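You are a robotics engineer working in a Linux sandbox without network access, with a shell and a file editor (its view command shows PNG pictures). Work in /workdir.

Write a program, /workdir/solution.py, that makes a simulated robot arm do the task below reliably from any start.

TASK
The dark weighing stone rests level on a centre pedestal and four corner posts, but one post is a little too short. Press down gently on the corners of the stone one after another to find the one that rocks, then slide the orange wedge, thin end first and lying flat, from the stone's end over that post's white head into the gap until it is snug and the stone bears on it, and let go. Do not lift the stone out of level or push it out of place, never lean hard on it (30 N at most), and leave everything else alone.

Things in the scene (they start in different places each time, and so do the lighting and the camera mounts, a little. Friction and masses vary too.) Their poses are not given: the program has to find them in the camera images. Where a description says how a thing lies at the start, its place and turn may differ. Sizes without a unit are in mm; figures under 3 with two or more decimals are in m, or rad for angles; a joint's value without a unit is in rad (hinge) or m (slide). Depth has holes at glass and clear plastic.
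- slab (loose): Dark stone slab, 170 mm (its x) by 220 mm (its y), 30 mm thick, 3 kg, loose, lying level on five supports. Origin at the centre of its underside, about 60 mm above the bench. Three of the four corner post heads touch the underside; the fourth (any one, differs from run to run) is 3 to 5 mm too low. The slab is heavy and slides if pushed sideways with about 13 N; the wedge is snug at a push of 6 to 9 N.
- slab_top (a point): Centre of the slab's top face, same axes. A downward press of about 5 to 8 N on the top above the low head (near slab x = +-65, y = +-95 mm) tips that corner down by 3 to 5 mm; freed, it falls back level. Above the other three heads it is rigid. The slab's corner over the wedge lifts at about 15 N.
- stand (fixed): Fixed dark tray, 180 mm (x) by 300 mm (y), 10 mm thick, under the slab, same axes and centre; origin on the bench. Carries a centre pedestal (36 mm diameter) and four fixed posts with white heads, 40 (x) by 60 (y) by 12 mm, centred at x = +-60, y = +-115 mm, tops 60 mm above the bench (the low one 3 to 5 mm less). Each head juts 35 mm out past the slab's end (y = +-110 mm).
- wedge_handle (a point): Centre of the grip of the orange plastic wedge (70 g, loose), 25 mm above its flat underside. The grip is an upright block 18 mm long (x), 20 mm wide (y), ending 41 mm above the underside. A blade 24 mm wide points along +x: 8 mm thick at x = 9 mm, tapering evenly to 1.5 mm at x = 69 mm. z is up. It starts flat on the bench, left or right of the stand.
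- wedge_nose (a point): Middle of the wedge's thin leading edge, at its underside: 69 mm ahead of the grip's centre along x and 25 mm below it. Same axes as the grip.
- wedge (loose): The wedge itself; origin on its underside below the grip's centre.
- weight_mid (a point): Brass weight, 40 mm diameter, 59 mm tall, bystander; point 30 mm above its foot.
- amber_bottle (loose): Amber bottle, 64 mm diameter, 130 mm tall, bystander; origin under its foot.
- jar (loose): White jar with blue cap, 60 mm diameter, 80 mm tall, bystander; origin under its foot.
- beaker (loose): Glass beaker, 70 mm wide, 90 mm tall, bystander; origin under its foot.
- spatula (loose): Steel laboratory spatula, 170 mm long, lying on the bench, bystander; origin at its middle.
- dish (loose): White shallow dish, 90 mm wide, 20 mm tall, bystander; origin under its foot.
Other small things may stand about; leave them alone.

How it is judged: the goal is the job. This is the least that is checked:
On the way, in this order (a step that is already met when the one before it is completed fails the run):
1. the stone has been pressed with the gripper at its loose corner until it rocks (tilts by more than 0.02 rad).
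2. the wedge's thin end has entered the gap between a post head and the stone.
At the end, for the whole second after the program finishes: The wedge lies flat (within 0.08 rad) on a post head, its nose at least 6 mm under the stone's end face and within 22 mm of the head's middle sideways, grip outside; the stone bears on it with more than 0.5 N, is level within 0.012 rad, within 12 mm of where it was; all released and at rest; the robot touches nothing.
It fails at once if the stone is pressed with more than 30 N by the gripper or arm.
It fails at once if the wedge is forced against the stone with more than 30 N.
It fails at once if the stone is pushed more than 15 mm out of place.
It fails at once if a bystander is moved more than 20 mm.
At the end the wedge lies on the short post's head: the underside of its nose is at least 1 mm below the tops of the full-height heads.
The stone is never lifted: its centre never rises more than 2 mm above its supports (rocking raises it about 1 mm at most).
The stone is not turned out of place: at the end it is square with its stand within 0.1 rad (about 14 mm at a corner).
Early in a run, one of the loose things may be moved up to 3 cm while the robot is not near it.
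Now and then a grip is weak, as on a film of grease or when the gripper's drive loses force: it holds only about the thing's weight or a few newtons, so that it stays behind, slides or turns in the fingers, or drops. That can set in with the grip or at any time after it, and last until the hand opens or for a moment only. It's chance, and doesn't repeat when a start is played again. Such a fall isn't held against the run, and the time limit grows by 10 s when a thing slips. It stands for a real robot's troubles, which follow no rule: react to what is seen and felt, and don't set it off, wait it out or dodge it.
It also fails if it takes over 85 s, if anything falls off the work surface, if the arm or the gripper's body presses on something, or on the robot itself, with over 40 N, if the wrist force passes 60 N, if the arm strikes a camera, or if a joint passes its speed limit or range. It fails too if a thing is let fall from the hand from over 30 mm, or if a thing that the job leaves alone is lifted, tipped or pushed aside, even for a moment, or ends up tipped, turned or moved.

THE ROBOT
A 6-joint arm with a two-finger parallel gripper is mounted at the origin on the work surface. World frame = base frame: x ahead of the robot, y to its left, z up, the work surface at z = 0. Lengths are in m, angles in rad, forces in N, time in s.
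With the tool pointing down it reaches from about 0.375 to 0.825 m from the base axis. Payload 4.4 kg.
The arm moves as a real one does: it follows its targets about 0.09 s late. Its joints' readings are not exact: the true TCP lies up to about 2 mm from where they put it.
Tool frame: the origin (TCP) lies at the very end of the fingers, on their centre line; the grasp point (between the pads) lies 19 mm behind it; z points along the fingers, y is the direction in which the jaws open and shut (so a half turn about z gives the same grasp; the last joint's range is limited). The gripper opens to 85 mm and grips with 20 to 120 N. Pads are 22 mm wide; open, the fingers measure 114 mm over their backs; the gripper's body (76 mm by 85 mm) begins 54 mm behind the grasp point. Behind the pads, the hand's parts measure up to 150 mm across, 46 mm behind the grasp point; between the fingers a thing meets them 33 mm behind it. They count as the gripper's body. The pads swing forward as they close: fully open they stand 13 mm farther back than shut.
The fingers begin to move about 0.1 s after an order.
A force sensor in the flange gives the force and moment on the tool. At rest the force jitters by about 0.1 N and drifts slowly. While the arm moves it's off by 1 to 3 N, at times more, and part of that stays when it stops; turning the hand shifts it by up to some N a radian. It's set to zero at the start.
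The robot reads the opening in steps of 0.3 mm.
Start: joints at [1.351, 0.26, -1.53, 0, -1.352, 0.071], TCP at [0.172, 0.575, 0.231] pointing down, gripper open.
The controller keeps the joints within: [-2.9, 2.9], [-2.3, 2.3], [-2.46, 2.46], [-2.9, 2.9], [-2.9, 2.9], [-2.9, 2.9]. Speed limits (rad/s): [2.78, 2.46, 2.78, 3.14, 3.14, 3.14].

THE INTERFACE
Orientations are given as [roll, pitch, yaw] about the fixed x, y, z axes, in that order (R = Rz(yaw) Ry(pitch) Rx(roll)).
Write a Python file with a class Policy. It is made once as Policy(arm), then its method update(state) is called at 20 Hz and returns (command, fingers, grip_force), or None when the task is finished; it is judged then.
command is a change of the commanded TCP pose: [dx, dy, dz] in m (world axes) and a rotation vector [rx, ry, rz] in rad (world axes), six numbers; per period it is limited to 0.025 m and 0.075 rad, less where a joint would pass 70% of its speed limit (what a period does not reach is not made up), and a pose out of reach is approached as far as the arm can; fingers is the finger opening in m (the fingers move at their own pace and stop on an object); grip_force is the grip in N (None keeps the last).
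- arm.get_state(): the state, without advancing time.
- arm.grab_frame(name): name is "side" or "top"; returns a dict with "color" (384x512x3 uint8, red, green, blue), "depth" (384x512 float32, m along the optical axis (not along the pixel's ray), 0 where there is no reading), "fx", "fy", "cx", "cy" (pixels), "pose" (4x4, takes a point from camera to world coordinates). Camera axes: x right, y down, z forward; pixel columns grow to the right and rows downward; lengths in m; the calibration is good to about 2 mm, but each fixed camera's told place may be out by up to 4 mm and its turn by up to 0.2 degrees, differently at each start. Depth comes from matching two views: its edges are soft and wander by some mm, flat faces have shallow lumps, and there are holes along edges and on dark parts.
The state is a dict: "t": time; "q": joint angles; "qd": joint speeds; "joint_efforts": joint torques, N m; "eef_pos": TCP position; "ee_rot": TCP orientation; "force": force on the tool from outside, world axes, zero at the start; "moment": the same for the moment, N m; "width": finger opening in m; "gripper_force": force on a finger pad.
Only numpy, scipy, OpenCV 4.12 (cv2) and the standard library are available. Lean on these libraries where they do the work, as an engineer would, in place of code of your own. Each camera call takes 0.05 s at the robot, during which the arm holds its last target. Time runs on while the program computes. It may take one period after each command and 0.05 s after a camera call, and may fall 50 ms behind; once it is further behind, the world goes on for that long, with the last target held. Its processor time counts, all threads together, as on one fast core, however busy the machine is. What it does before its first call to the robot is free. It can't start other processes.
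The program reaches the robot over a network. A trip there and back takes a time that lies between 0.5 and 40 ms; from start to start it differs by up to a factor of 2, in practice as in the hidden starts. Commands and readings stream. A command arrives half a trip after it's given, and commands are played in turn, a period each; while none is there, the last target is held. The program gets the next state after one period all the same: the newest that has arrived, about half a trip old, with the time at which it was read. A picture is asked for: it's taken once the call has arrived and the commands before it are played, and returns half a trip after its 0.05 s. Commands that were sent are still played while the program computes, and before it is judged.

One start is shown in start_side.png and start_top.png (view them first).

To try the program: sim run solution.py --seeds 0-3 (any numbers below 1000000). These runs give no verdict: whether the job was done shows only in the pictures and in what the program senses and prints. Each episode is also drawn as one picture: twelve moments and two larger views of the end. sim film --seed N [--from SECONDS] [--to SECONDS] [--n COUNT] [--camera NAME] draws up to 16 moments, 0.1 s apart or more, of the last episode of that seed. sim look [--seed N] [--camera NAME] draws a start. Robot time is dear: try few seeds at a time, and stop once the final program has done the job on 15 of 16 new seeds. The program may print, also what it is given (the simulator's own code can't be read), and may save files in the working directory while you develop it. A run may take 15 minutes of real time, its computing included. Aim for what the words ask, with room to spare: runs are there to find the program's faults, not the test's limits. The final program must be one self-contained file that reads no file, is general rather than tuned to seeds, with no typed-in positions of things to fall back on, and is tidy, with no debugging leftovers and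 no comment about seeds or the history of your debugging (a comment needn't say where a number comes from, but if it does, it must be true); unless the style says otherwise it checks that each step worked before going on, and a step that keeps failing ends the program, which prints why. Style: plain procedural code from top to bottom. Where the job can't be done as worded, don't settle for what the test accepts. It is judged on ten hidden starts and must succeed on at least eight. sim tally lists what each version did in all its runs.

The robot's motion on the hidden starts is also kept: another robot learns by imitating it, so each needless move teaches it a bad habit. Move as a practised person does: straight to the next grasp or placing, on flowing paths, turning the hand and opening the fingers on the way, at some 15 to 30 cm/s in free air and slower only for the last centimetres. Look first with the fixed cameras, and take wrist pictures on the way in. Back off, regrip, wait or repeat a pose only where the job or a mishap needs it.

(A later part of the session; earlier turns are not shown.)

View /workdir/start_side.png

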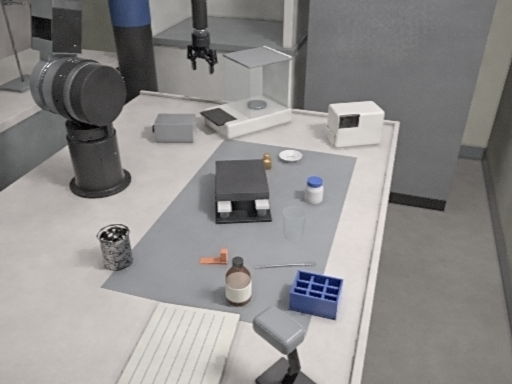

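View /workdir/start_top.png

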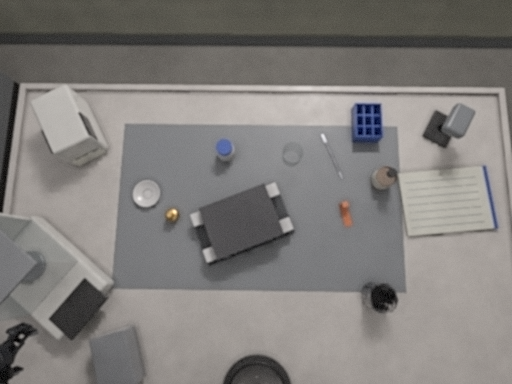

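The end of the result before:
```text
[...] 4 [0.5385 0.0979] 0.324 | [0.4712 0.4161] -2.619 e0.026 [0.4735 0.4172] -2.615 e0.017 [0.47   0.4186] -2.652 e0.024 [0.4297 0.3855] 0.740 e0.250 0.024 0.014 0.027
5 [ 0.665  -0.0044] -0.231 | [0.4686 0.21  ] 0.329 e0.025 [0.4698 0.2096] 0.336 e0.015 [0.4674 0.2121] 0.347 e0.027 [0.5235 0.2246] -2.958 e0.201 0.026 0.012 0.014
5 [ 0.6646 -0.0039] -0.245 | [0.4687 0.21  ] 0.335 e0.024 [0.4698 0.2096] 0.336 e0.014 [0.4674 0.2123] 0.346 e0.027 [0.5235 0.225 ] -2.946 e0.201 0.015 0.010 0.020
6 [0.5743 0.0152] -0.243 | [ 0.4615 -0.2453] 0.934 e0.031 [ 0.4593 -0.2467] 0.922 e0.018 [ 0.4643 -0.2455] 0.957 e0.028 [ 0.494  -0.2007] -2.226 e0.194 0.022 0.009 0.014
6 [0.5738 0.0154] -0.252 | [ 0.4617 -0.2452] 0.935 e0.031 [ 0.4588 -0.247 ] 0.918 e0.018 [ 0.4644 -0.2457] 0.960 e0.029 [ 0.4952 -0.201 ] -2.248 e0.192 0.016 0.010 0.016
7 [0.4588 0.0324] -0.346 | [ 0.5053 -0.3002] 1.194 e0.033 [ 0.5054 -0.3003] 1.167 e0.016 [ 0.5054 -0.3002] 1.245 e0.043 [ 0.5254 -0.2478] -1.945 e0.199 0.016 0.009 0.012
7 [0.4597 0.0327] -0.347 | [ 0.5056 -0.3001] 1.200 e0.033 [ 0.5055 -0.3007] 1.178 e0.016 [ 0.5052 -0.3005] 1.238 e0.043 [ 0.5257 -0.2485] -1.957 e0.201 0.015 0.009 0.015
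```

```bash
cd /workdir; cat > p_move.py <<'E'

# ---------------------------------------------------------------- moving

def attitude(pose):
    return Rotation.from_euler("xyz", [np.pi, pose[4], pose[3]])


def step(bot, pose):
    """Command one period's move to a pose [x, y, z, yaw, tilt about the jaws' direction]."""
    command = np.concatenate([pose[:3] - bot.pose[:3], (attitude(pose) * attitude(bot.pose).inv()).as_rotvec()])
    bot.speed = np.linalg.norm(command[:3]) / DT
    bot.pose = np.array(pose, float)
    bot.state = yield command, bot.fingers, bot.grip


def nudge(bot, shift):
    yield from step(bot, bot.pose + [*shift, 0, 0])


def dwell(bot, seconds):
    for _ in range(round(seconds / DT)):
        yield from step(bot, bot.pose)


def rounded_path(points):
    """Closely spaced points along a polyline whose corners are rounded off, and their distances along it."""
    points = np.array(points, float)
    points = points[np.r_[True, np.linalg.norm(np.diff(points, axis=0), axis=1) > 1e-5]]
    t = np.linspace(0, 1, 60)[:, None]
    pieces = [points[:1]]
    for i in range(1, len(points) - 1):
        ends = []
        for j in (i - 1, i + 1):
            leg = points[j] - points[i]
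            share = 1.0 if j in (0, len(points) - 1) else 0.5
            ends.append(points[i] + leg * min(share, 0.06 / np.linalg.norm(leg)))
        pieces.append((1 - t) ** 2 * ends[0] + 2 * t * (1 - t) * points[i] + t ** 2 * ends[1])
    path = np.vstack(pieces + [points[-1:]])
    along = np.r_[0, np.cumsum(np.linalg.norm(np.diff(path, axis=0), axis=1))]
    s = np.linspace(0, along[-1], max(int(along[-1] / 0.001), 10))
    return np.column_stack([np.interp(s, along, c) for c in path.T]), s


def glide(bot, points, yaw=None, tilt=None, turn_margins=(0, 0), speed=0.28, end_speed=0.0, watch=None):
    path, s = rounded_path([bot.pose[:3], *points])
    ds = s[1]
    angles = np.array([bot.pose[3] if yaw is None else yaw, bot.pose[4] if tilt is None else tilt])
    first, last = min(turn_margins[0], 0.4 * s[-1]), min(turn_margins[1], 0.4 * s[-1])
    share = np.clip((s - first) / (s[-1] - first - last), 0, 1)
    share = np.cumsum(np.clip(np.minimum(share, 1 - share) / 0.12, 0, 1))
    poses = np.hstack([path, bot.pose[3:] + np.outer(share / share[-1], angles - bot.pose[3:])])
    bend = np.linalg.norm(np.gradient(np.gradient(path, ds, axis=0), ds, axis=0), axis=1)
    spin = np.linalg.norm(np.gradient(poses[:, 3:], ds, axis=0), axis=1)
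    v = np.minimum(speed, np.minimum(np.sqrt(1.0 / (bend + 1e-6)), 1.35 / (spin + 1e-6)))
    v[0], v[-1] = min(v[0], bot.speed), end_speed
    gain = 2 * 0.7 * s
    v = np.sqrt(np.minimum(np.minimum.accumulate(v ** 2 - gain) + gain,
                           np.minimum.accumulate((v ** 2 + gain)[::-1])[::-1] - gain).clip(0))
    times = np.r_[0, np.cumsum(2 * ds / (v[1:] + v[:-1]))]
    for t in np.linspace(0, times[-1], int(np.ceil(times[-1] / DT)) + 1)[1:]:
        yield from step(bot, np.array([np.interp(t, times, c) for c in poses.T]))
        if watch and watch():
            return False
    return True
E
cat > p_exp.py <<'E'

def job(bot):
    top,side=bot.arm.grab_frame('top'),bot.arm.grab_frame('side')
    stone=find_stone(top)
    for v in(top,side): v['red']=redness(v)
    r=cv2.blur(top['red'],(5,5)); r[:60]=0; v,u=np.unravel_index(r.argmax(),r.shape)
    n,l,st,ce=cv2.connectedComponentsWithStats((top['red']>r.max()/2).astype('u1')); vv,uu=np.nonzero(l==l[v,u])
    P=on_plane(top,uu,vv,.012); m=P.mean(0); m[2]=0; d=np.linalg.svd(P[:,:2]-m[:2],full_matrices=False)[2][0]; y=np.arctan2(d[1],d[0])
    w=fit_wedge([wedge_patch(v,m) for v in (top,side)],m,[y,y+np.pi])
    R=turn(stone.yaw); bot.fingers=0.0; trav=[]
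    cs=[(-1,1),(1,1),(1,-1),(-1,-1)]
    for k,c in enumerate(cs):
        p=stone.centre+R@[*(PRESS_POINT*c),0]
        bot.tag='glide'
        pts=[p+UP*.15,p+UP*.096] if k==0 else [[*bot.pose[:2],.115],p+UP*.115,p+UP*.096]
        yield from glide(bot,pts,yaw=stone.yaw,end_speed=.01)
        bot.tag='press%d'%k
        for _ in range(4): yield from nudge(bot,-UP*.0005)
        f0=bot.state['force'].copy()
        while bot.state['force'][2]-f0[2]<10 and bot.pose[2]>.075: yield from nudge(bot,-UP*.0004)
        yield from dwell(bot,.3)
        trav.append(bot.state['eef_pos'][2])
    c=cs[np.argmin(trav)]; print(trav,c)
    h=stone.yaw-c[1]*np.pi/2
    yg=stone.yaw-wrap(h-w.yaw); print('yg',yg)
    bot.tag='towedge'
    yield from glide(bot,[[*bot.pose[:2],.13],w.origin+UP*.13,w.origin+UP*.06],yaw=yg,end_speed=.06,turn_margins=(.02,.03),watch=lambda:setattr(bot,'fingers',.042) if bot.pose[2]>.1 else None)
    yield from glide(bot,[w.origin+UP*.014],speed=.06)
    bot.tag='close'; bot.fingers=0; bot.grip=50
    yield from dwell(bot,.8)
    d=turn(h)[:,0]; face=stone.centre+R@[c[0]*HEAD_X,c[1]*.11,0]
    p=face-d*(NOSE+.014)
    bot.tag='carry'
    yield from glide(bot,[w.origin+UP*.135,p+UP*.135,p+UP*.080],yaw=stone.yaw,end_speed=.01,turn_margins=(.05,.05))
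    bot.tag='land'
    for _ in range(4): yield from nudge(bot,-UP*.0005)
    f0=bot.state['force'].copy()
    while bot.state['force'][2]-f0[2]<2 and bot.pose[2]>.06: yield from nudge(bot,-UP*.0004)
    yield from dwell(bot,.3)
    bot.tag='slide'
    for i in range(90):
        f=bot.state['force']-f0
        if -f@d>8: break
        yield from nudge(bot,d*.0006+UP*np.clip((f[2]-1)*.00002,-.0002,.0002))
    bot.tag='hold'
    yield from dwell(bot,.3)
    bot.tag='open'; bot.fingers=.028
    yield from dwell(bot,.5)
    yield from glide(bot,[bot.pose[:3]+UP*.08])
    bot.dir=d; print('d',d,'face',face)

class Policy:
    def __init__(self, arm):
        self.arm = arm
        self.job = None

    def update(self, state):
        try:
            if self.job is None:
                self.bot=bot = SimpleNamespace(arm=self.arm, state=state, speed=0.0, fingers=state["width"], grip=50.0,
                                      pose=np.array([*state["eef_pos"], state["ee_rot"][2], 0.0]))
                self.job = job(bot)
                return next(self.job)
            return self.job.send(state)
        except StopIteration:
            return None
E
cat > p_log.py <<'E'

import pickle as _pk
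_P=Policy
class Policy(_P):
    def update(self,state):
        r=_P.update(self,state)
        b=self.bot
        if not hasattr(self,'log'): self.log=[]
        self.log.append((getattr(b,'tag',''),state,b.pose.copy(),b.fingers))
        if r is None: _pk.dump(self.log,open('/workdir/data/log.pkl','wb'))
        return r
E
cat > tr.py <<'E'
import pickle,sys,numpy as np
np.set_printoptions(precision=1,suppress=True,floatmode='fixed',linewidth=200)
L=pickle.load(open(sys.argv[1],'rb')); a,b=float(sys.argv[2]),float(sys.argv[3]); n=int(sys.argv[4]) if len(sys.argv)>4 else 1
for tag,s,p,f in L[::n]:
    if a<=s['t']<=b: print(f"{s['t']:.2f} {tag:8s} cmd {p[0]*1e3:.1f} {p[1]*1e3:.1f} {p[2]*1e3:.2f} pos {s['eef_pos'][0]*1e3:.1f} {s['eef_pos'][1]*1e3:.1f} {s['eef_pos'][2]*1e3:.2f} F{s['force']} M{s['moment']*100} w{s['width']*1e3:.1f} g{s['gripper_force']:.0f} q6 {s['q'][5]:.2f}")
E
cat p_head.py p_see.py p_move.py p_exp.py p_log.py > exp.py; sim run exp.py --seeds 0; python3 tr.py data/log.pkl 0 13
```

```text
seed 0: stopped at 9.39 s: the force at the wrist passed 60 N (9.39 s)
  peaks (forces smoothed over 0.04 s; joint_speed as a share of its limit): {'wrist_N': 61.0, 'joint_speed': 0.31}
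seed 0 drawn, picture: /workdir/pics/film_9_0.png
1 run
Traceback (most recent call last):
  File "/workdir/tr.py", line 3, in <module>
    L=pickle.load(open(sys.argv[1],'rb')); a,b=float(sys.argv[2]),float(sys.argv[3]); n=int(sys.argv[4]) if len(sys.argv)>4 else 1
                  ~~~~^^^^^^^^^^^^^^^^^^
FileNotFoundError: [Errno 2] No such file or directory: 'data/log.pkl'
```

View /workdir/pics/film_9_0.png

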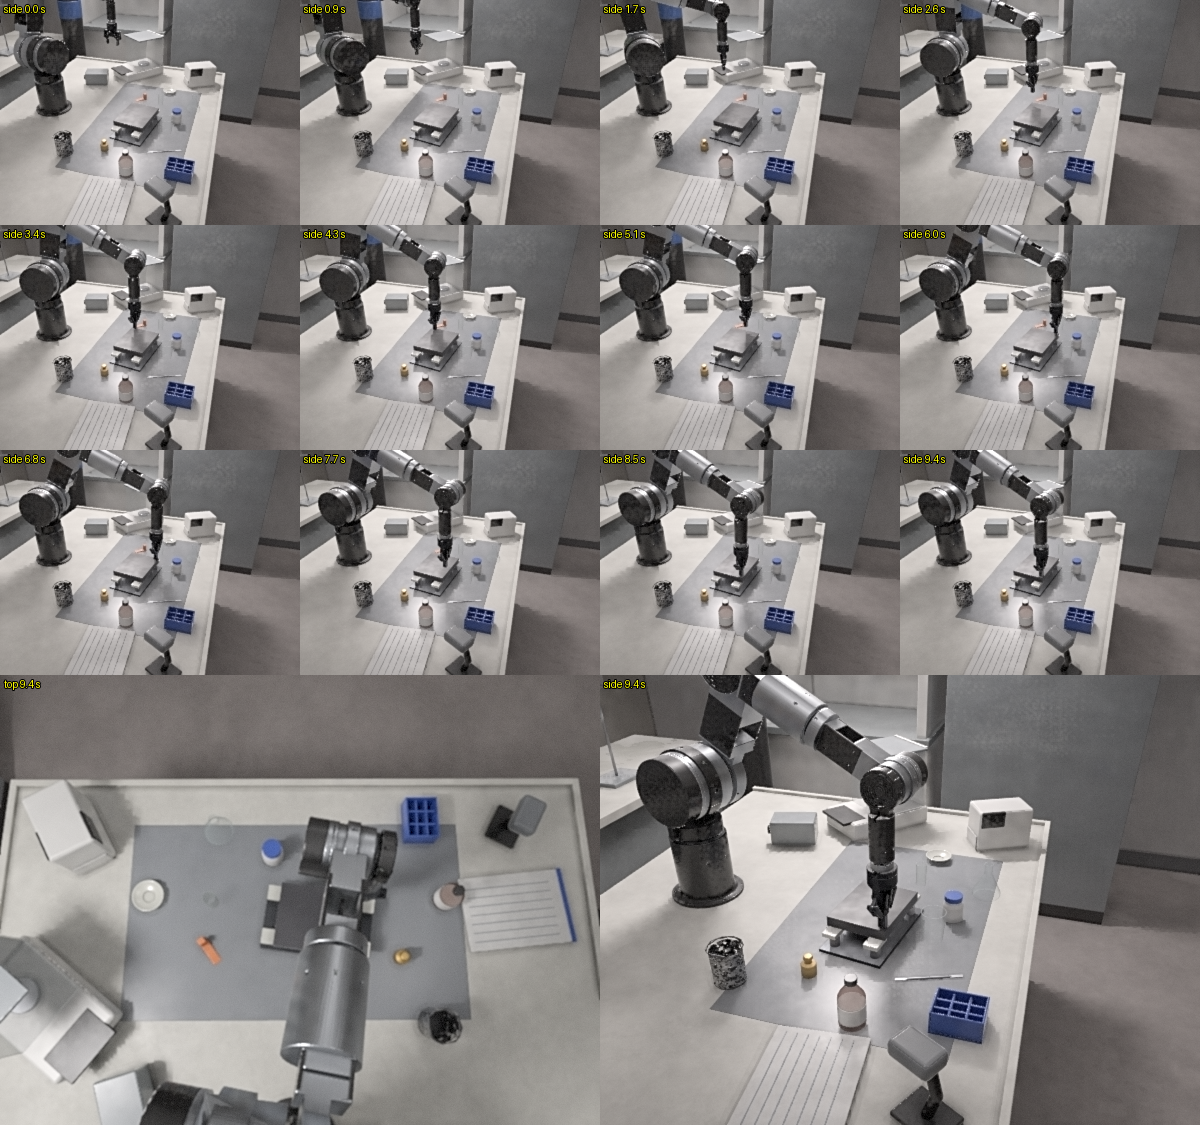

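```bash
cd /workdir; cat > p_log.py <<'E'

import pickle as _pk, os as _os, time as _time
_P=Policy
class Policy(_P):
    def update(self,state):
        if not hasattr(self,'log'):
            name='/workdir/data/log_%d_%d.pkl'%(_time.time(),_os.getpid()); print(name)
            self.log=open(name,'wb')
        r=_P.update(self,state)
        b=self.bot
        g=self.job; names=[]
        while g is not None and getattr(g,'gi_frame',None): names.append(g.gi_code.co_name); g=g.gi_yieldfrom
        _pk.dump((getattr(b,'tag','/'.join(n[:7] for n in names[1:] if n not in('step','nudge'))),state,b.pose.copy(),b.fingers),self.log); self.log.flush()
        return r
E
cat > tr.py <<'E'
import pickle,sys,glob,numpy as np
np.set_printoptions(precision=1,suppress=True,floatmode='fixed',linewidth=200)
def rd(n):
    f=open(sorted(glob.glob('data/log_*'))[-1] if n=='-' else n,'rb'); L=[]
    try:
        while 1: L.append(pickle.load(f))
    except EOFError: return L
if __name__=='__main__':
  L=rd(sys.argv[1]); a,b=float(sys.argv[2]),float(sys.argv[3]); n=int(sys.argv[4]) if len(sys.argv)>4 else 1
  for tag,s,p,f in L[::n]:
    if a<=s['t']<=b: print(f"{s['t']:.2f} {tag:8s} cmd {p[0]*1e3:.1f} {p[1]*1e3:.1f} {p[2]*1e3:.2f} pos {s['eef_pos'][0]*1e3:.1f} {s['eef_pos'][1]*1e3:.1f} {s['eef_pos'][2]*1e3:.2f} F{s['force']} w{s['width']*1e3:.1f} g{s['gripper_force']:.0f}")
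E
cat p_head.py p_see.py p_move.py p_exp.py p_log.py > exp.py; sim run exp.py --seeds 0; python3 tr.py - 0 13
```

```text
seed 0: stopped at 9.39 s: the force at the wrist passed 60 N (9.39 s)
  peaks (forces smoothed over 0.04 s; joint_speed as a share of its limit): {'wrist_N': 61.0, 'joint_speed': 0.31}
  printed:
    /workdir/data/log_1799213849_3209.pkl
seed 0 drawn, picture: /workdir/pics/film_10_0.png
1 run
0.00 glide    cmd 172.5 573.7 230.61 pos 172.0 574.5 230.73 F[0.0 0.0 0.0] w85.3 g0
0.16 glide    cmd 173.8 571.6 230.30 pos 171.9 574.5 230.71 F[-0.1  0.1 -0.2] w85.3 g0
0.21 glide    cmd 176.1 568.0 229.76 pos 172.0 574.5 230.72 F[-0.0  0.0  0.0] w85.3 g0
0.26 glide    cmd 179.4 563.0 229.00 pos 172.1 574.3 230.71 F[-0.4  0.9  0.2] w79.9 g0
0.31 glide    cmd 183.6 556.5 228.02 pos 173.1 572.6 230.22 F[-1.0  1.2  0.8] w73.2 g0
0.36 glide    cmd 188.7 548.6 226.83 pos 175.3 569.0 228.98 F[-1.3  2.1  0.8] w66.4 g0
0.41 glide    cmd 194.7 539.3 225.42 pos 179.0 563.6 227.18 F[-1.5  1.0  0.6] w59.0 g0
0.46 glide    cmd 201.7 528.5 223.80 pos 183.7 555.8 225.36 F[-0.4  0.9  0.2] w51.6 g0
0.51 glide    cmd 209.1 517.0 222.05 pos 189.2 546.6 223.89 F[-1.2  1.3 -0.4] w44.0 g0
0.56 glide    cmd 216.6 505.4 220.30 pos 195.6 536.5 222.77 F[-1.1  2.0 -1.3] w36.3 g0
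0.61 glide    cmd 224.1 493.8 218.55 pos 202.7 525.5 221.82 F[-1.5  0.9  0.0] w28.3 g0
0.66 glide    cmd 231.6 482.2 216.81 pos 210.3 513.9 220.93 F[-0.5  0.9  0.1] w20.1 g0
0.71 glide    cmd 239.1 470.7 215.06 pos 218.0 502.0 220.00 F[-1.5 -0.5  0.6] w12.4 g0
0.76 glide    cmd 246.6 459.1 213.31 pos 225.6 490.2 218.99 F[-2.3 -1.7  1.4] w4.7 g0
0.81 glide    cmd 254.1 447.5 211.57 pos 233.2 478.5 217.83 F[-1.1 -0.5 -0.4] w0.3 g0
0.86 glide    cmd 261.5 435.9 209.82 pos 240.8 467.0 216.46 F[ 1.6 -2.0 -0.1] w0.0 g0
0.91 glide    cmd 269.0 424.4 208.07 pos 248.3 455.5 214.85 F[ 0.6 -0.9 -1.3] w0.0 g0
0.96 glide    cmd 276.5 412.8 206.32 pos 255.8 443.9 213.08 F[-0.3 -1.3 -0.5] w0.0 g0
1.01 glide    cmd 284.0 401.2 204.58 pos 263.3 432.4 211.19 F[ 2.1  0.4 -0.6] w0.0 g0
1.06 glide    cmd 291.5 389.6 202.83 pos 270.7 420.8 209.27 F[ 1.1  0.8 -0.1] w0.0 g0
1.11 glide    cmd 299.0 378.0 201.08 pos 278.2 409.1 207.39 F[ 1.8  0.3 -0.3] w0.0 g0
1.16 glide    cmd 306.4 366.5 199.34 pos 285.6 397.5 205.54 F[ 2.2 -0.2 -0.1] w0.0 g0
1.21 glide    cmd 313.9 354.9 197.59 pos 293.0 385.9 203.77 F[ 3.1  1.0 -0.7] w0.0 g0
1.26 glide    cmd 321.4 343.3 195.84 pos 300.5 374.4 202.04 F[ 1.1 -0.6 -0.2] w0.0 g0
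1.31 glide    cmd 328.9 331.7 194.09 pos 308.0 362.8 200.34 F[-0.3 -0.1 -0.8] w0.0 g0
1.36 glide    cmd 336.4 320.2 192.35 pos 315.5 351.3 198.65 F[ 2.1  1.7 -1.4] w0.0 g0
1.41 glide    cmd 343.9 308.6 190.60 pos 322.9 339.7 196.95 F[ 1.9  0.5 -0.9] w0.0 g0
1.46 glide    cmd 351.4 297.0 188.85 pos 330.4 328.1 195.23 F[ 2.5 -1.5 -1.0] w0.0 g0
1.51 glide    cmd 358.8 285.4 187.10 pos 337.9 316.6 193.51 F[ 3.6 -0.6 -0.8] w0.0 g0
1.56 glide    cmd 366.3 273.9 185.36 pos 345.3 305.0 191.76 F[ 1.4 -0.5  0.3] w0.0 g0
1.61 glide    cmd 373.8 262.3 183.61 pos 352.8 293.4 190.03 F[2.8 0.5 1.0] w0.0 g0
1.66 glide    cmd 381.3 250.7 181.86 pos 360.3 281.8 188.28 F[ 3.5 -1.6  0.9] w0.0 g0
1.71 glide    cmd 388.8 239.1 180.12 pos 367.7 270.3 186.53 F[ 3.8 -1.2 -0.4] w0.0 g0
1.76 glide    cmd 396.3 227.5 178.37 pos 375.2 258.7 184.81 F[ 2.6 -1.1 -1.7] w0.0 g0
1.81 glide    cmd 403.7 216.0 176.62 pos 382.8 247.2 183.54 F[ 2.5 -1.2 -1.4] w0.0 g0
1.86 glide    cmd 411.2 204.4 174.87 pos 390.5 235.8 182.76 F[ 4.5 -3.6 -0.5] w0.0 g0
1.91 glide    cmd 418.7 192.8 173.13 pos 398.3 224.5 182.12 F[ 4.0 -2.9  0.5] w0.0 g0
1.96 glide    cmd 426.2 181.2 171.38 pos 405.8 212.9 181.00 F[ 4.9 -3.7  0.1] w0.0 g0
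2.01 glide    cmd 433.7 169.7 169.63 pos 412.6 200.9 178.98 F[ 4.4 -3.2  0.4] w0.0 g0
2.06 glide    cmd 441.2 158.1 167.89 pos 418.8 188.6 176.10 F[ 4.0 -2.6  0.5] w0.0 g0
2.11 glide    cmd 448.6 146.5 166.14 pos 424.5 176.2 172.69 F[ 3.4 -2.6  0.2] w0.0 g0
2.16 glide    cmd 456.1 134.9 164.39 pos 430.7 164.1 169.66 F[ 2.3 -2.9 -1.1] w0.0 g0
2.21 glide    cmd 463.6 123.4 162.64 pos 437.5 152.4 167.25 F[ 1.2 -3.6 -0.1] w0.0 g0
2.26 glide    cmd 471.1 111.8 160.90 pos 444.9 140.9 165.37 F[ 4.4 -2.7  1.0] w0.0 g0
2.31 glide    cmd 478.6 100.2 159.15 pos 452.5 129.6 163.75 F[ 3.4 -2.2  1.5] w0.0 g0
2.36 glide    cmd 486.1 88.6 157.39 pos 460.1 118.3 162.20 F[ 3.0 -3.2 -0.6] w0.0 g0
2.41 glide    cmd 493.5 77.2 154.72 pos 467.7 106.9 160.60 F[ 4.8 -3.8 -0.4] w0.0 g0
2.46 glide    cmd 500.3 66.6 150.31 pos 475.2 95.5 158.93 F[ 3.3 -3.8 -0.7] w0.0 g0
2.51 glide    cmd 505.8 58.0 144.47 pos 482.7 84.1 157.01 F[ 2.5 -5.5 -1.1] w0.0 g0
2.56 glide    cmd 510.3 51.2 137.28 pos 490.5 73.2 154.38 F[ 3.8 -4.7  1.3] w0.0 g0
2.61 glide    cmd 513.6 46.0 128.74 pos 497.8 63.3 150.43 F[ 4.0 -5.6  0.1] w0.0 g0
2.66 glide    cmd 515.8 42.6 119.65 pos 504.0 54.9 144.75 F[ 4.6 -5.3  0.6] w0.0 g0
2.71 glide    cmd 517.0 40.8 111.69 pos 508.6 48.3 137.26 F[ 4.2 -4.5 -0.5] w0.0 g0
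2.76 glide    cmd 517.5 40.0 105.23 pos 511.6 43.4 128.33 F[ 4.9 -4.0 -1.7] w0.0 g0
2.81 glide    cmd 517.7 39.7 100.45 pos 514.1 40.5 119.71 F[ 4.3 -5.7 -0.9] w0.0 g0
2.86 glide    cmd 517.8 39.6 97.40 pos 516.2 39.2 112.29 F[ 4.0 -6.0 -0.3] w0.0 g0
2.91 glide    cmd 517.8 39.6 96.00 pos 517.6 39.1 106.11 F[ 4.9 -5.6 -0.7] w0.0 g0
2.96 press0   cmd 517.8 39.6 95.50 pos 517.9 39.2 101.16 F[ 4.1 -4.7 -0.0] w0.0 g0
3.01 press0   cmd 517.8 39.6 95.00 pos 517.4 39.1 97.73 F[ 3.2 -5.7 -0.5] w0.0 g0
3.06 press0   cmd 517.8 39.6 94.50 pos 516.9 39.0 96.06 F[ 4.2 -4.9 -0.4] w0.0 g0
3.11 press0   cmd 517.8 39.6 94.00 pos 517.0 39.0 95.65 F[ 4.4 -4.5 -0.3] w0.0 g0
3.16 press0   cmd 517.8 39.6 93.60 pos 517.4 39.1 95.59 F[ 4.0 -5.0 -0.5] w0.0 g0
3.21 press0   cmd 517.8 39.6 93.20 pos 517.9 39.2 95.59 F[ 4.0 -5.2 -0.3] w0.0 g0
3.26 press0   cmd 517.8 39.6 92.80 pos 518.2 39.2 95.58 F[ 4.3 -4.9  0.1] w0.0 g0
3.31 press0   cmd 517.8 39.6 92.40 pos 518.5 39.3 95.59 F[ 4.2 -5.2 -0.2] w0.0 g0
3.36 press0   cmd 517.8 39.6 92.00 pos 518.9 39.3 95.58 F[ 3.8 -5.2 -0.2] w0.0 g0
3.41 press0   cmd 517.8 39.6 91.60 pos 519.2 39.4 95.59 F[ 3.5 -5.2  0.0] w0.0 g0
3.46 press0   cmd 517.8 39.6 91.20 pos 519.5 39.4 95.57 F[ 3.7 -4.8  0.3] w0.0 g0
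3.51 press0   cmd 517.8 39.6 90.80 pos 519.7 39.5 95.38 F[ 3.9 -4.8 -0.1] w0.0 g0
3.56 press0   cmd 517.8 39.6 90.40 pos 519.7 39.5 94.86 F[ 4.0 -5.2  0.2] w0.0 g0
3.61 press0   cmd 517.8 39.6 90.00 pos 519.3 39.4 93.88 F[ 3.7 -4.7 -0.8] w0.0 g0
3.66 press0   cmd 517.8 39.6 89.60 pos 518.7 39.3 92.69 F[ 3.6 -5.2 -0.5] w0.0 g0
3.71 press0   cmd 517.8 39.6 89.20 pos 518.1 39.2 91.50 F[ 3.8 -5.3 -0.2] w0.0 g0
3.76 press0   cmd 517.8 39.6 88.80 pos 517.7 39.2 90.49 F[ 4.0 -5.0 -0.1] w0.0 g0
3.81 press0   cmd 517.8 39.6 88.40 pos 517.5 39.4 89.72 F[ 3.9 -5.2 -0.5] w0.0 g0
3.86 press0   cmd 517.8 39.6 88.00 pos 517.5 39.6 89.18 F[ 3.9 -5.1 -0.0] w0.0 g0
3.91 press0   cmd 517.8 39.6 87.60 pos 517.6 39.8 88.82 F[ 2.1 -6.3  4.2] w0.0 g2
3.96 press0   cmd 517.8 39.6 87.20 pos 517.5 39.8 88.59 F[ 0.6 -6.9  6.0] w0.0 g3
4.01 press0   cmd 517.8 39.6 86.80 pos 517.5 39.9 88.40 F[-1.2 -5.4  7.2] w0.0 g4
4.06 press0   cmd 517.8 39.6 86.40 pos 517.4 39.9 88.18 F[-2.2 -4.5  8.4] w0.0 g4
4.11 press0   cmd 517.8 39.6 86.00 pos 517.5 39.9 87.93 F[-1.7 -4.1  8.4] w-0.0 g4
4.16 press0   cmd 517.8 39.6 85.60 pos 517.5 40.0 87.59 F[-2.9 -4.0  9.2] w-0.0 g5
4.21 press0   cmd 517.8 39.6 85.60 pos 517.4 40.0 87.24 F[-3.3 -2.1  9.9] w-0.0 g5
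4.26 press0   cmd 517.8 39.6 85.60 pos 517.5 40.0 86.87 F[-0.9 -2.8  9.2] w-0.0 g5
4.31 press0   cmd 517.8 39.6 85.60 pos 517.4 40.1 86.54 F[-2.4 -1.1  9.6] w-0.0 g5
4.36 press0   cmd 517.8 39.6 85.60 pos 517.4 40.1 86.36 F[-2.7 -0.5  9.8] w-0.0 g5
4.41 press0   cmd 517.8 39.6 85.60 pos 517.4 40.1 86.28 F[-2.6 -0.7 10.0] w-0.0 g5
4.46 press0   cmd 517.8 39.6 85.60 pos 517.4 40.1 86.28 F[-2.7 -1.1 10.0] w-0.0 g5
4.51 glide    cmd 517.8 39.6 86.52 pos 517.3 40.1 86.27 F[-2.7 -1.3  9.8] w-0.0 g5
4.56 glide    cmd 518.0 39.5 88.96 pos 517.4 40.1 86.29 F[-2.5 -1.0  9.9] w-0.0 g5
4.61 glide    cmd 518.9 39.4 93.05 pos 517.4 40.1 86.28 F[-2.8 -1.1  9.9] w-0.0 g5
4.66 glide    cmd 521.4 39.0 98.32 pos 517.4 40.1 86.28 F[-2.7 -1.2 10.0] w-0.0 g5
4.71 glide    cmd 526.4 38.3 103.77 pos 517.1 40.1 86.33 F[ 7.7 -1.8  7.1] w-0.0 g4
4.76 glide    cmd 534.2 37.2 108.37 pos 515.6 39.8 87.16 F[ 6.5 -5.7  3.8] w-0.0 g2
4.81 glide    cmd 544.2 35.7 111.75 pos 515.3 39.8 90.36 F[ 1.8 -5.7 -2.2] w-0.0 g0
4.86 glide    cmd 556.3 33.9 113.89 pos 519.9 40.0 96.70 F[ 2.7 -5.8 -1.4] w0.0 g0
4.91 glide    cmd 569.8 31.9 114.88 pos 529.5 39.9 104.52 F[ 3.7 -5.1  0.2] w0.0 g0
4.96 glide    cmd 583.3 29.9 115.00 pos 542.4 39.2 111.91 F[ 3.2 -4.8  1.3] w0.0 g0
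5.01 glide    cmd 596.9 27.8 114.86 pos 557.0 37.9 117.33 F[ 4.7 -5.7  1.2] w0.0 g0
5.06 glide    cmd 609.8 25.9 114.12 pos 572.0 36.1 119.90 F[ 3.7 -6.1  0.1] w0.0 g0
5.11 glide    cmd 621.0 24.3 112.72 pos 586.4 34.0 119.58 F[ 2.4 -5.1 -0.5] w0.0 g0
5.16 glide    cmd 630.4 22.9 110.60 pos 599.7 31.9 117.02 F[ 2.3 -6.2 -1.8] w0.0 g0
5.21 glide    cmd 637.8 21.8 107.70 pos 611.7 29.8 113.03 F[ 4.7 -6.6 -0.6] w0.0 g0
5.26 glide    cmd 642.9 21.0 104.05 pos 622.1 28.1 108.34 F[ 4.9 -6.2  0.5] w0.0 g0
5.31 glide    cmd 645.5 20.6 100.23 pos 630.8 26.6 103.45 F[ 5.2 -6.2 -1.3] w0.0 g0
5.36 glide    cmd 646.3 20.5 97.36 pos 637.4 25.6 98.60 F[ 4.8 -4.8  0.5] w0.0 g0
5.41 glide    cmd 646.4 20.5 96.00 pos 641.0 24.8 93.96 F[ 4.3 -4.1 -1.3] w0.0 g0
5.46 press1   cmd 646.4 20.5 95.50 pos 641.8 24.1 90.10 F[ 4.0 -5.3 -0.4] w0.0 g0
5.51 press1   cmd 646.4 20.5 95.00 pos 641.4 23.6 88.51 F[ 2.7  5.2 27.1] w-0.0 g13
5.56 press1   cmd 646.4 20.5 94.50 pos 641.5 23.4 88.96 F[ 3.5 -4.9 -0.8] w0.0 g0
5.61 press1   cmd 646.4 20.5 94.00 pos 642.2 23.4 90.40 F[ 3.2 -4.5 -0.5] w0.0 g0
5.66 press1   cmd 646.4 20.5 93.60 pos 643.6 23.3 91.98 F[ 4.1 -4.6 -0.2] w0.0 g0
5.71 press1   cmd 646.4 20.5 93.20 pos 644.7 23.1 93.39 F[ 4.2 -5.7  0.2] w0.0 g0
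5.76 press1   cmd 646.4 20.5 92.80 pos 645.5 22.7 94.38 F[ 4.0 -5.3  0.0] w0.0 g0
5.81 press1   cmd 646.4 20.5 92.40 pos 646.0 22.2 94.84 F[ 4.1 -4.7 -0.0] w0.0 g0
5.86 press1   cmd 646.4 20.5 92.00 pos 646.3 21.8 94.86 F[ 3.8 -4.8 -0.4] w0.0 g0
5.91 press1   cmd 646.4 20.5 91.60 pos 646.7 21.5 94.86 F[ 3.9 -4.9 -0.2] w0.0 g0
5.96 press1   cmd 646.4 20.5 91.20 pos 647.0 21.3 94.86 F[ 4.0 -4.8 -0.4] w0.0 g0
6.01 press1   cmd 646.4 20.5 90.80 pos 647.3 21.2 94.86 F[ 3.8 -4.6 -0.0] w0.0 g0
6.06 press1   cmd 646.4 20.5 90.40 pos 647.5 21.1 94.87 F[ 3.9 -4.7 -0.3] w0.0 g0
6.11 press1   cmd 646.4 20.5 90.00 pos 647.8 21.1 94.86 F[ 3.8 -4.7 -0.2] w0.0 g0
6.16 press1   cmd 646.4 20.5 89.60 pos 648.1 21.1 94.86 F[ 3.7 -4.7 -0.1] w0.0 g0
6.21 press1   cmd 646.4 20.5 89.20 pos 648.3 21.1 94.69 F[ 3.7 -4.9 -0.1] w0.0 g0
6.26 press1   cmd 646.4 20.5 88.80 pos 648.3 21.1 94.18 F[ 3.5 -5.0 -0.0] w0.0 g0
6.31 press1   cmd 646.4 20.5 88.40 pos 648.3 21.1 93.38 F[ 3.4 -5.0 -0.2] w0.0 g0
6.36 press1   cmd 646.4 20.5 88.00 pos 648.2 21.0 92.38 F[ 3.9 -4.9 -0.1] w0.0 g0
6.41 press1   cmd 646.4 20.5 87.60 pos 648.0 21.0 91.32 F[ 3.9 -4.8 -0.1] w0.0 g0
6.46 press1   cmd 646.4 20.5 87.20 pos 647.9 21.0 90.34 F[ 3.8 -5.0 -0.3] w0.0 g0
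6.51 press1   cmd 646.4 20.5 86.80 pos 647.7 21.0 89.40 F[ 3.1 -5.2  0.0] w0.0 g0
6.56 press1   cmd 646.4 20.5 86.80 pos 647.3 20.9 88.53 F[ 4.3 -4.3 21.3] w0.0 g11
6.61 press1   cmd 646.4 20.5 86.80 pos 647.3 20.9 88.41 F[ 1.8 -3.0 40.3] w0.0 g20
6.66 press1   cmd 646.4 20.5 86.80 pos 647.3 20.9 88.42 F[ 1.7 -3.0 40.9] w0.0 g20
6.71 press1   cmd 646.4 20.5 86.80 pos 647.3 20.9 88.42 F[ 1.5 -3.0 40.7] w0.0 g20
6.76 press1   cmd 646.4 20.5 86.80 pos 647.3 20.9 88.40 F[ 1.7 -3.0 41.0] w0.0 g20
6.81 press1   cmd 646.4 20.5 86.80 pos 647.3 20.9 88.42 F[ 1.8 -3.2 40.8] w0.0 g20
6.86 glide    cmd 646.4 20.5 87.72 pos 647.3 20.9 88.41 F[ 1.5 -3.1 40.8] w0.0 g20
6.91 glide    cmd 646.3 20.3 90.16 pos 647.3 20.9 88.40 F[ 1.6 -3.0 40.8] w0.0 g20
6.96 glide    cmd 646.2 19.3 94.22 pos 647.3 20.9 88.41 F[ 1.7 -3.0 40.8] w0.0 g20
7.01 glide    cmd 645.8 16.6 99.38 pos 647.3 20.9 88.41 F[ 1.8 -3.2 40.8] w0.0 g20
7.06 glide    cmd 645.0 11.3 104.63 pos 647.3 20.8 88.56 F[ 4.0  5.9 14.6] w-0.0 g7
7.11 glide    cmd 643.8 3.3 108.99 pos 645.9 19.3 89.61 F[ 4.0 -3.2  0.4] w0.0 g0
7.16 glide    cmd 642.3 -7.0 112.12 pos 643.7 16.1 92.05 F[ 4.5 -2.5  0.9] w0.0 g0
7.21 glide    cmd 640.5 -19.2 114.07 pos 642.1 10.4 96.21 F[ 3.3 -3.2 -0.5] w0.0 g0
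7.26 glide    cmd 638.5 -32.7 114.92 pos 641.9 1.9 101.95 F[ 3.4 -2.6 -1.1] w0.0 g0
7.31 glide    cmd 636.5 -46.3 115.00 pos 642.6 -9.1 108.37 F[ 4.4 -3.4  0.5] w0.0 g0
7.36 glide    cmd 634.5 -59.9 115.00 pos 643.0 -22.1 113.75 F[ 4.9 -4.3  1.5] w0.0 g0
7.41 glide    cmd 632.5 -73.4 115.00 pos 642.2 -36.2 117.25 F[ 3.5 -3.3  1.2] w0.0 g0
7.46 glide    cmd 630.4 -87.0 115.00 pos 640.2 -50.6 118.83 F[ 3.8 -3.1  0.8] w0.0 g0
7.51 glide    cmd 628.4 -100.5 115.00 pos 637.5 -64.8 118.98 F[ 3.4 -4.3 -0.1] w0.0 g0
7.56 glide    cmd 626.4 -114.1 114.85 pos 634.6 -78.7 118.35 F[ 4.5 -4.0 -0.5] w0.0 g0
7.61 glide    cmd 624.5 -127.0 114.11 pos 632.1 -92.4 117.73 F[ 3.6 -4.7 -1.2] w0.0 g0
7.66 glide    cmd 622.9 -138.1 112.71 pos 629.8 -106.1 117.67 F[ 3.3 -5.4 -0.1] w0.0 g0
7.71 glide    cmd 621.5 -147.5 110.59 pos 627.4 -119.4 117.67 F[ 3.6 -3.8 -0.2] w0.0 g0
7.76 glide    cmd 620.4 -154.9 107.69 pos 624.9 -131.9 117.46 F[ 3.4 -4.7  1.2] w0.0 g0
7.81 glide    cmd 619.6 -160.0 104.05 pos 622.1 -142.8 116.57 F[ 4.7 -4.7 -0.2] w0.0 g0
7.86 glide    cmd 619.2 -162.6 100.23 pos 619.4 -151.8 114.70 F[ 4.0 -5.4  1.7] w0.0 g0
7.91 glide    cmd 619.1 -163.4 97.36 pos 618.5 -158.7 111.65 F[ 3.4 -4.3  1.4] w0.0 g0
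7.96 glide    cmd 619.1 -163.5 96.00 pos 618.5 -163.0 107.50 F[ 3.5 -5.6  0.1] w0.0 g0
8.01 press2   cmd 619.1 -163.5 95.50 pos 618.4 -164.8 102.81 F[ 3.4 -6.2 -0.2] w0.0 g0
8.06 press2   cmd 619.1 -163.5 95.00 pos 618.2 -164.8 98.44 F[ 4.2 -4.4 -0.8] w0.0 g0
8.11 press2   cmd 619.1 -163.5 94.50 pos 617.7 -164.7 95.09 F[ 3.9 -5.1 -0.0] w0.0 g0
8.16 press2   cmd 619.1 -163.5 94.00 pos 617.5 -164.7 93.16 F[ 3.5 -5.1 -0.5] w0.0 g0
8.21 press2   cmd 619.1 -163.5 93.60 pos 617.7 -164.7 92.58 F[ 3.5 -4.7 -0.0] w0.0 g0
8.26 press2   cmd 619.1 -163.5 93.20 pos 618.1 -164.8 92.60 F[ 4.1 -5.1 -0.0] w0.0 g0
8.31 press2   cmd 619.1 -163.5 92.80 pos 618.4 -164.8 92.61 F[ 3.6 -5.2  0.1] w0.0 g0
8.36 press2   cmd 619.1 -163.5 92.40 pos 618.8 -164.6 92.60 F[ 3.6 -5.7  0.2] w0.0 g0
8.41 press2   cmd 619.1 -163.5 92.00 pos 619.2 -164.2 92.59 F[ 3.6 -5.2  0.3] w0.0 g0
8.46 press2   cmd 619.1 -163.5 91.60 pos 619.6 -163.9 92.61 F[ 3.6 -4.9  0.3] w0.0 g0
8.51 press2   cmd 619.1 -163.5 91.20 pos 619.9 -163.7 92.60 F[ 3.7 -4.5  0.0] w0.0 g0
8.56 press2   cmd 619.1 -163.5 90.80 pos 620.2 -163.6 92.61 F[ 3.9 -5.0  0.2] w0.0 g0
8.61 press2   cmd 619.1 -163.5 90.40 pos 620.3 -163.5 92.41 F[ 3.8 -5.3 -0.1] w0.0 g0
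8.66 press2   cmd 619.1 -163.5 90.00 pos 620.0 -163.4 91.99 F[ 3.8 -5.6 -0.3] w0.0 g0
8.71 press2   cmd 619.1 -163.5 89.60 pos 619.7 -163.3 91.49 F[ 3.8 -5.4  0.4] w0.0 g0
8.76 press2   cmd 619.1 -163.5 89.20 pos 619.4 -163.2 91.08 F[ 4.3 -4.7  0.1] w0.0 g0
8.81 press2   cmd 619.1 -163.5 88.80 pos 619.3 -163.2 90.81 F[ 3.9 -5.0 -0.0] w0.0 g0
8.86 press2   cmd 619.1 -163.5 88.40 pos 619.4 -163.2 90.68 F[ 3.8 -5.0 -0.3] w0.0 g0
8.91 press2   cmd 619.1 -163.5 88.00 pos 619.6 -163.2 90.60 F[ 3.8 -5.1  0.1] w0.0 g0
8.96 press2   cmd 619.1 -163.5 87.60 pos 619.8 -163.3 90.55 F[ 3.9 -5.2  0.1] w0.0 g0
9.01 press2   cmd 619.1 -163.5 87.20 pos 619.9 -163.3 90.48 F[ 3.8 -5.0  0.3] w0.0 g0
9.06 press2   cmd 619.1 -163.5 86.80 pos 620.1 -163.3 90.39 F[ 3.5 -5.1  0.1] w0.0 g0
9.11 press2   cmd 619.1 -163.5 86.40 pos 620.2 -163.3 90.29 F[ 3.5 -5.2  0.1] w0.0 g0
9.16 press2   cmd 619.1 -163.5 86.00 pos 620.2 -163.4 90.12 F[ 3.9 -5.0  0.3] w0.0 g0
9.21 press2   cmd 619.1 -163.5 85.60 pos 620.2 -163.4 89.71 F[ 3.4 -5.5  0.0] w0.0 g0
9.26 press2   cmd 619.1 -163.5 85.20 pos 620.1 -163.3 89.06 F[ 3.8 -5.1  0.4] w0.0 g0
9.31 press2   cmd 619.1 -163.5 85.20 pos 620.0 -163.3 88.46 F[ 0.2 -3.2 33.9] w0.0 g17
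9.36 press2   cmd 619.1 -163.5 85.20 pos 620.0 -163.4 88.27 F[-1.1 -0.8 69.2] w0.0 g35
```

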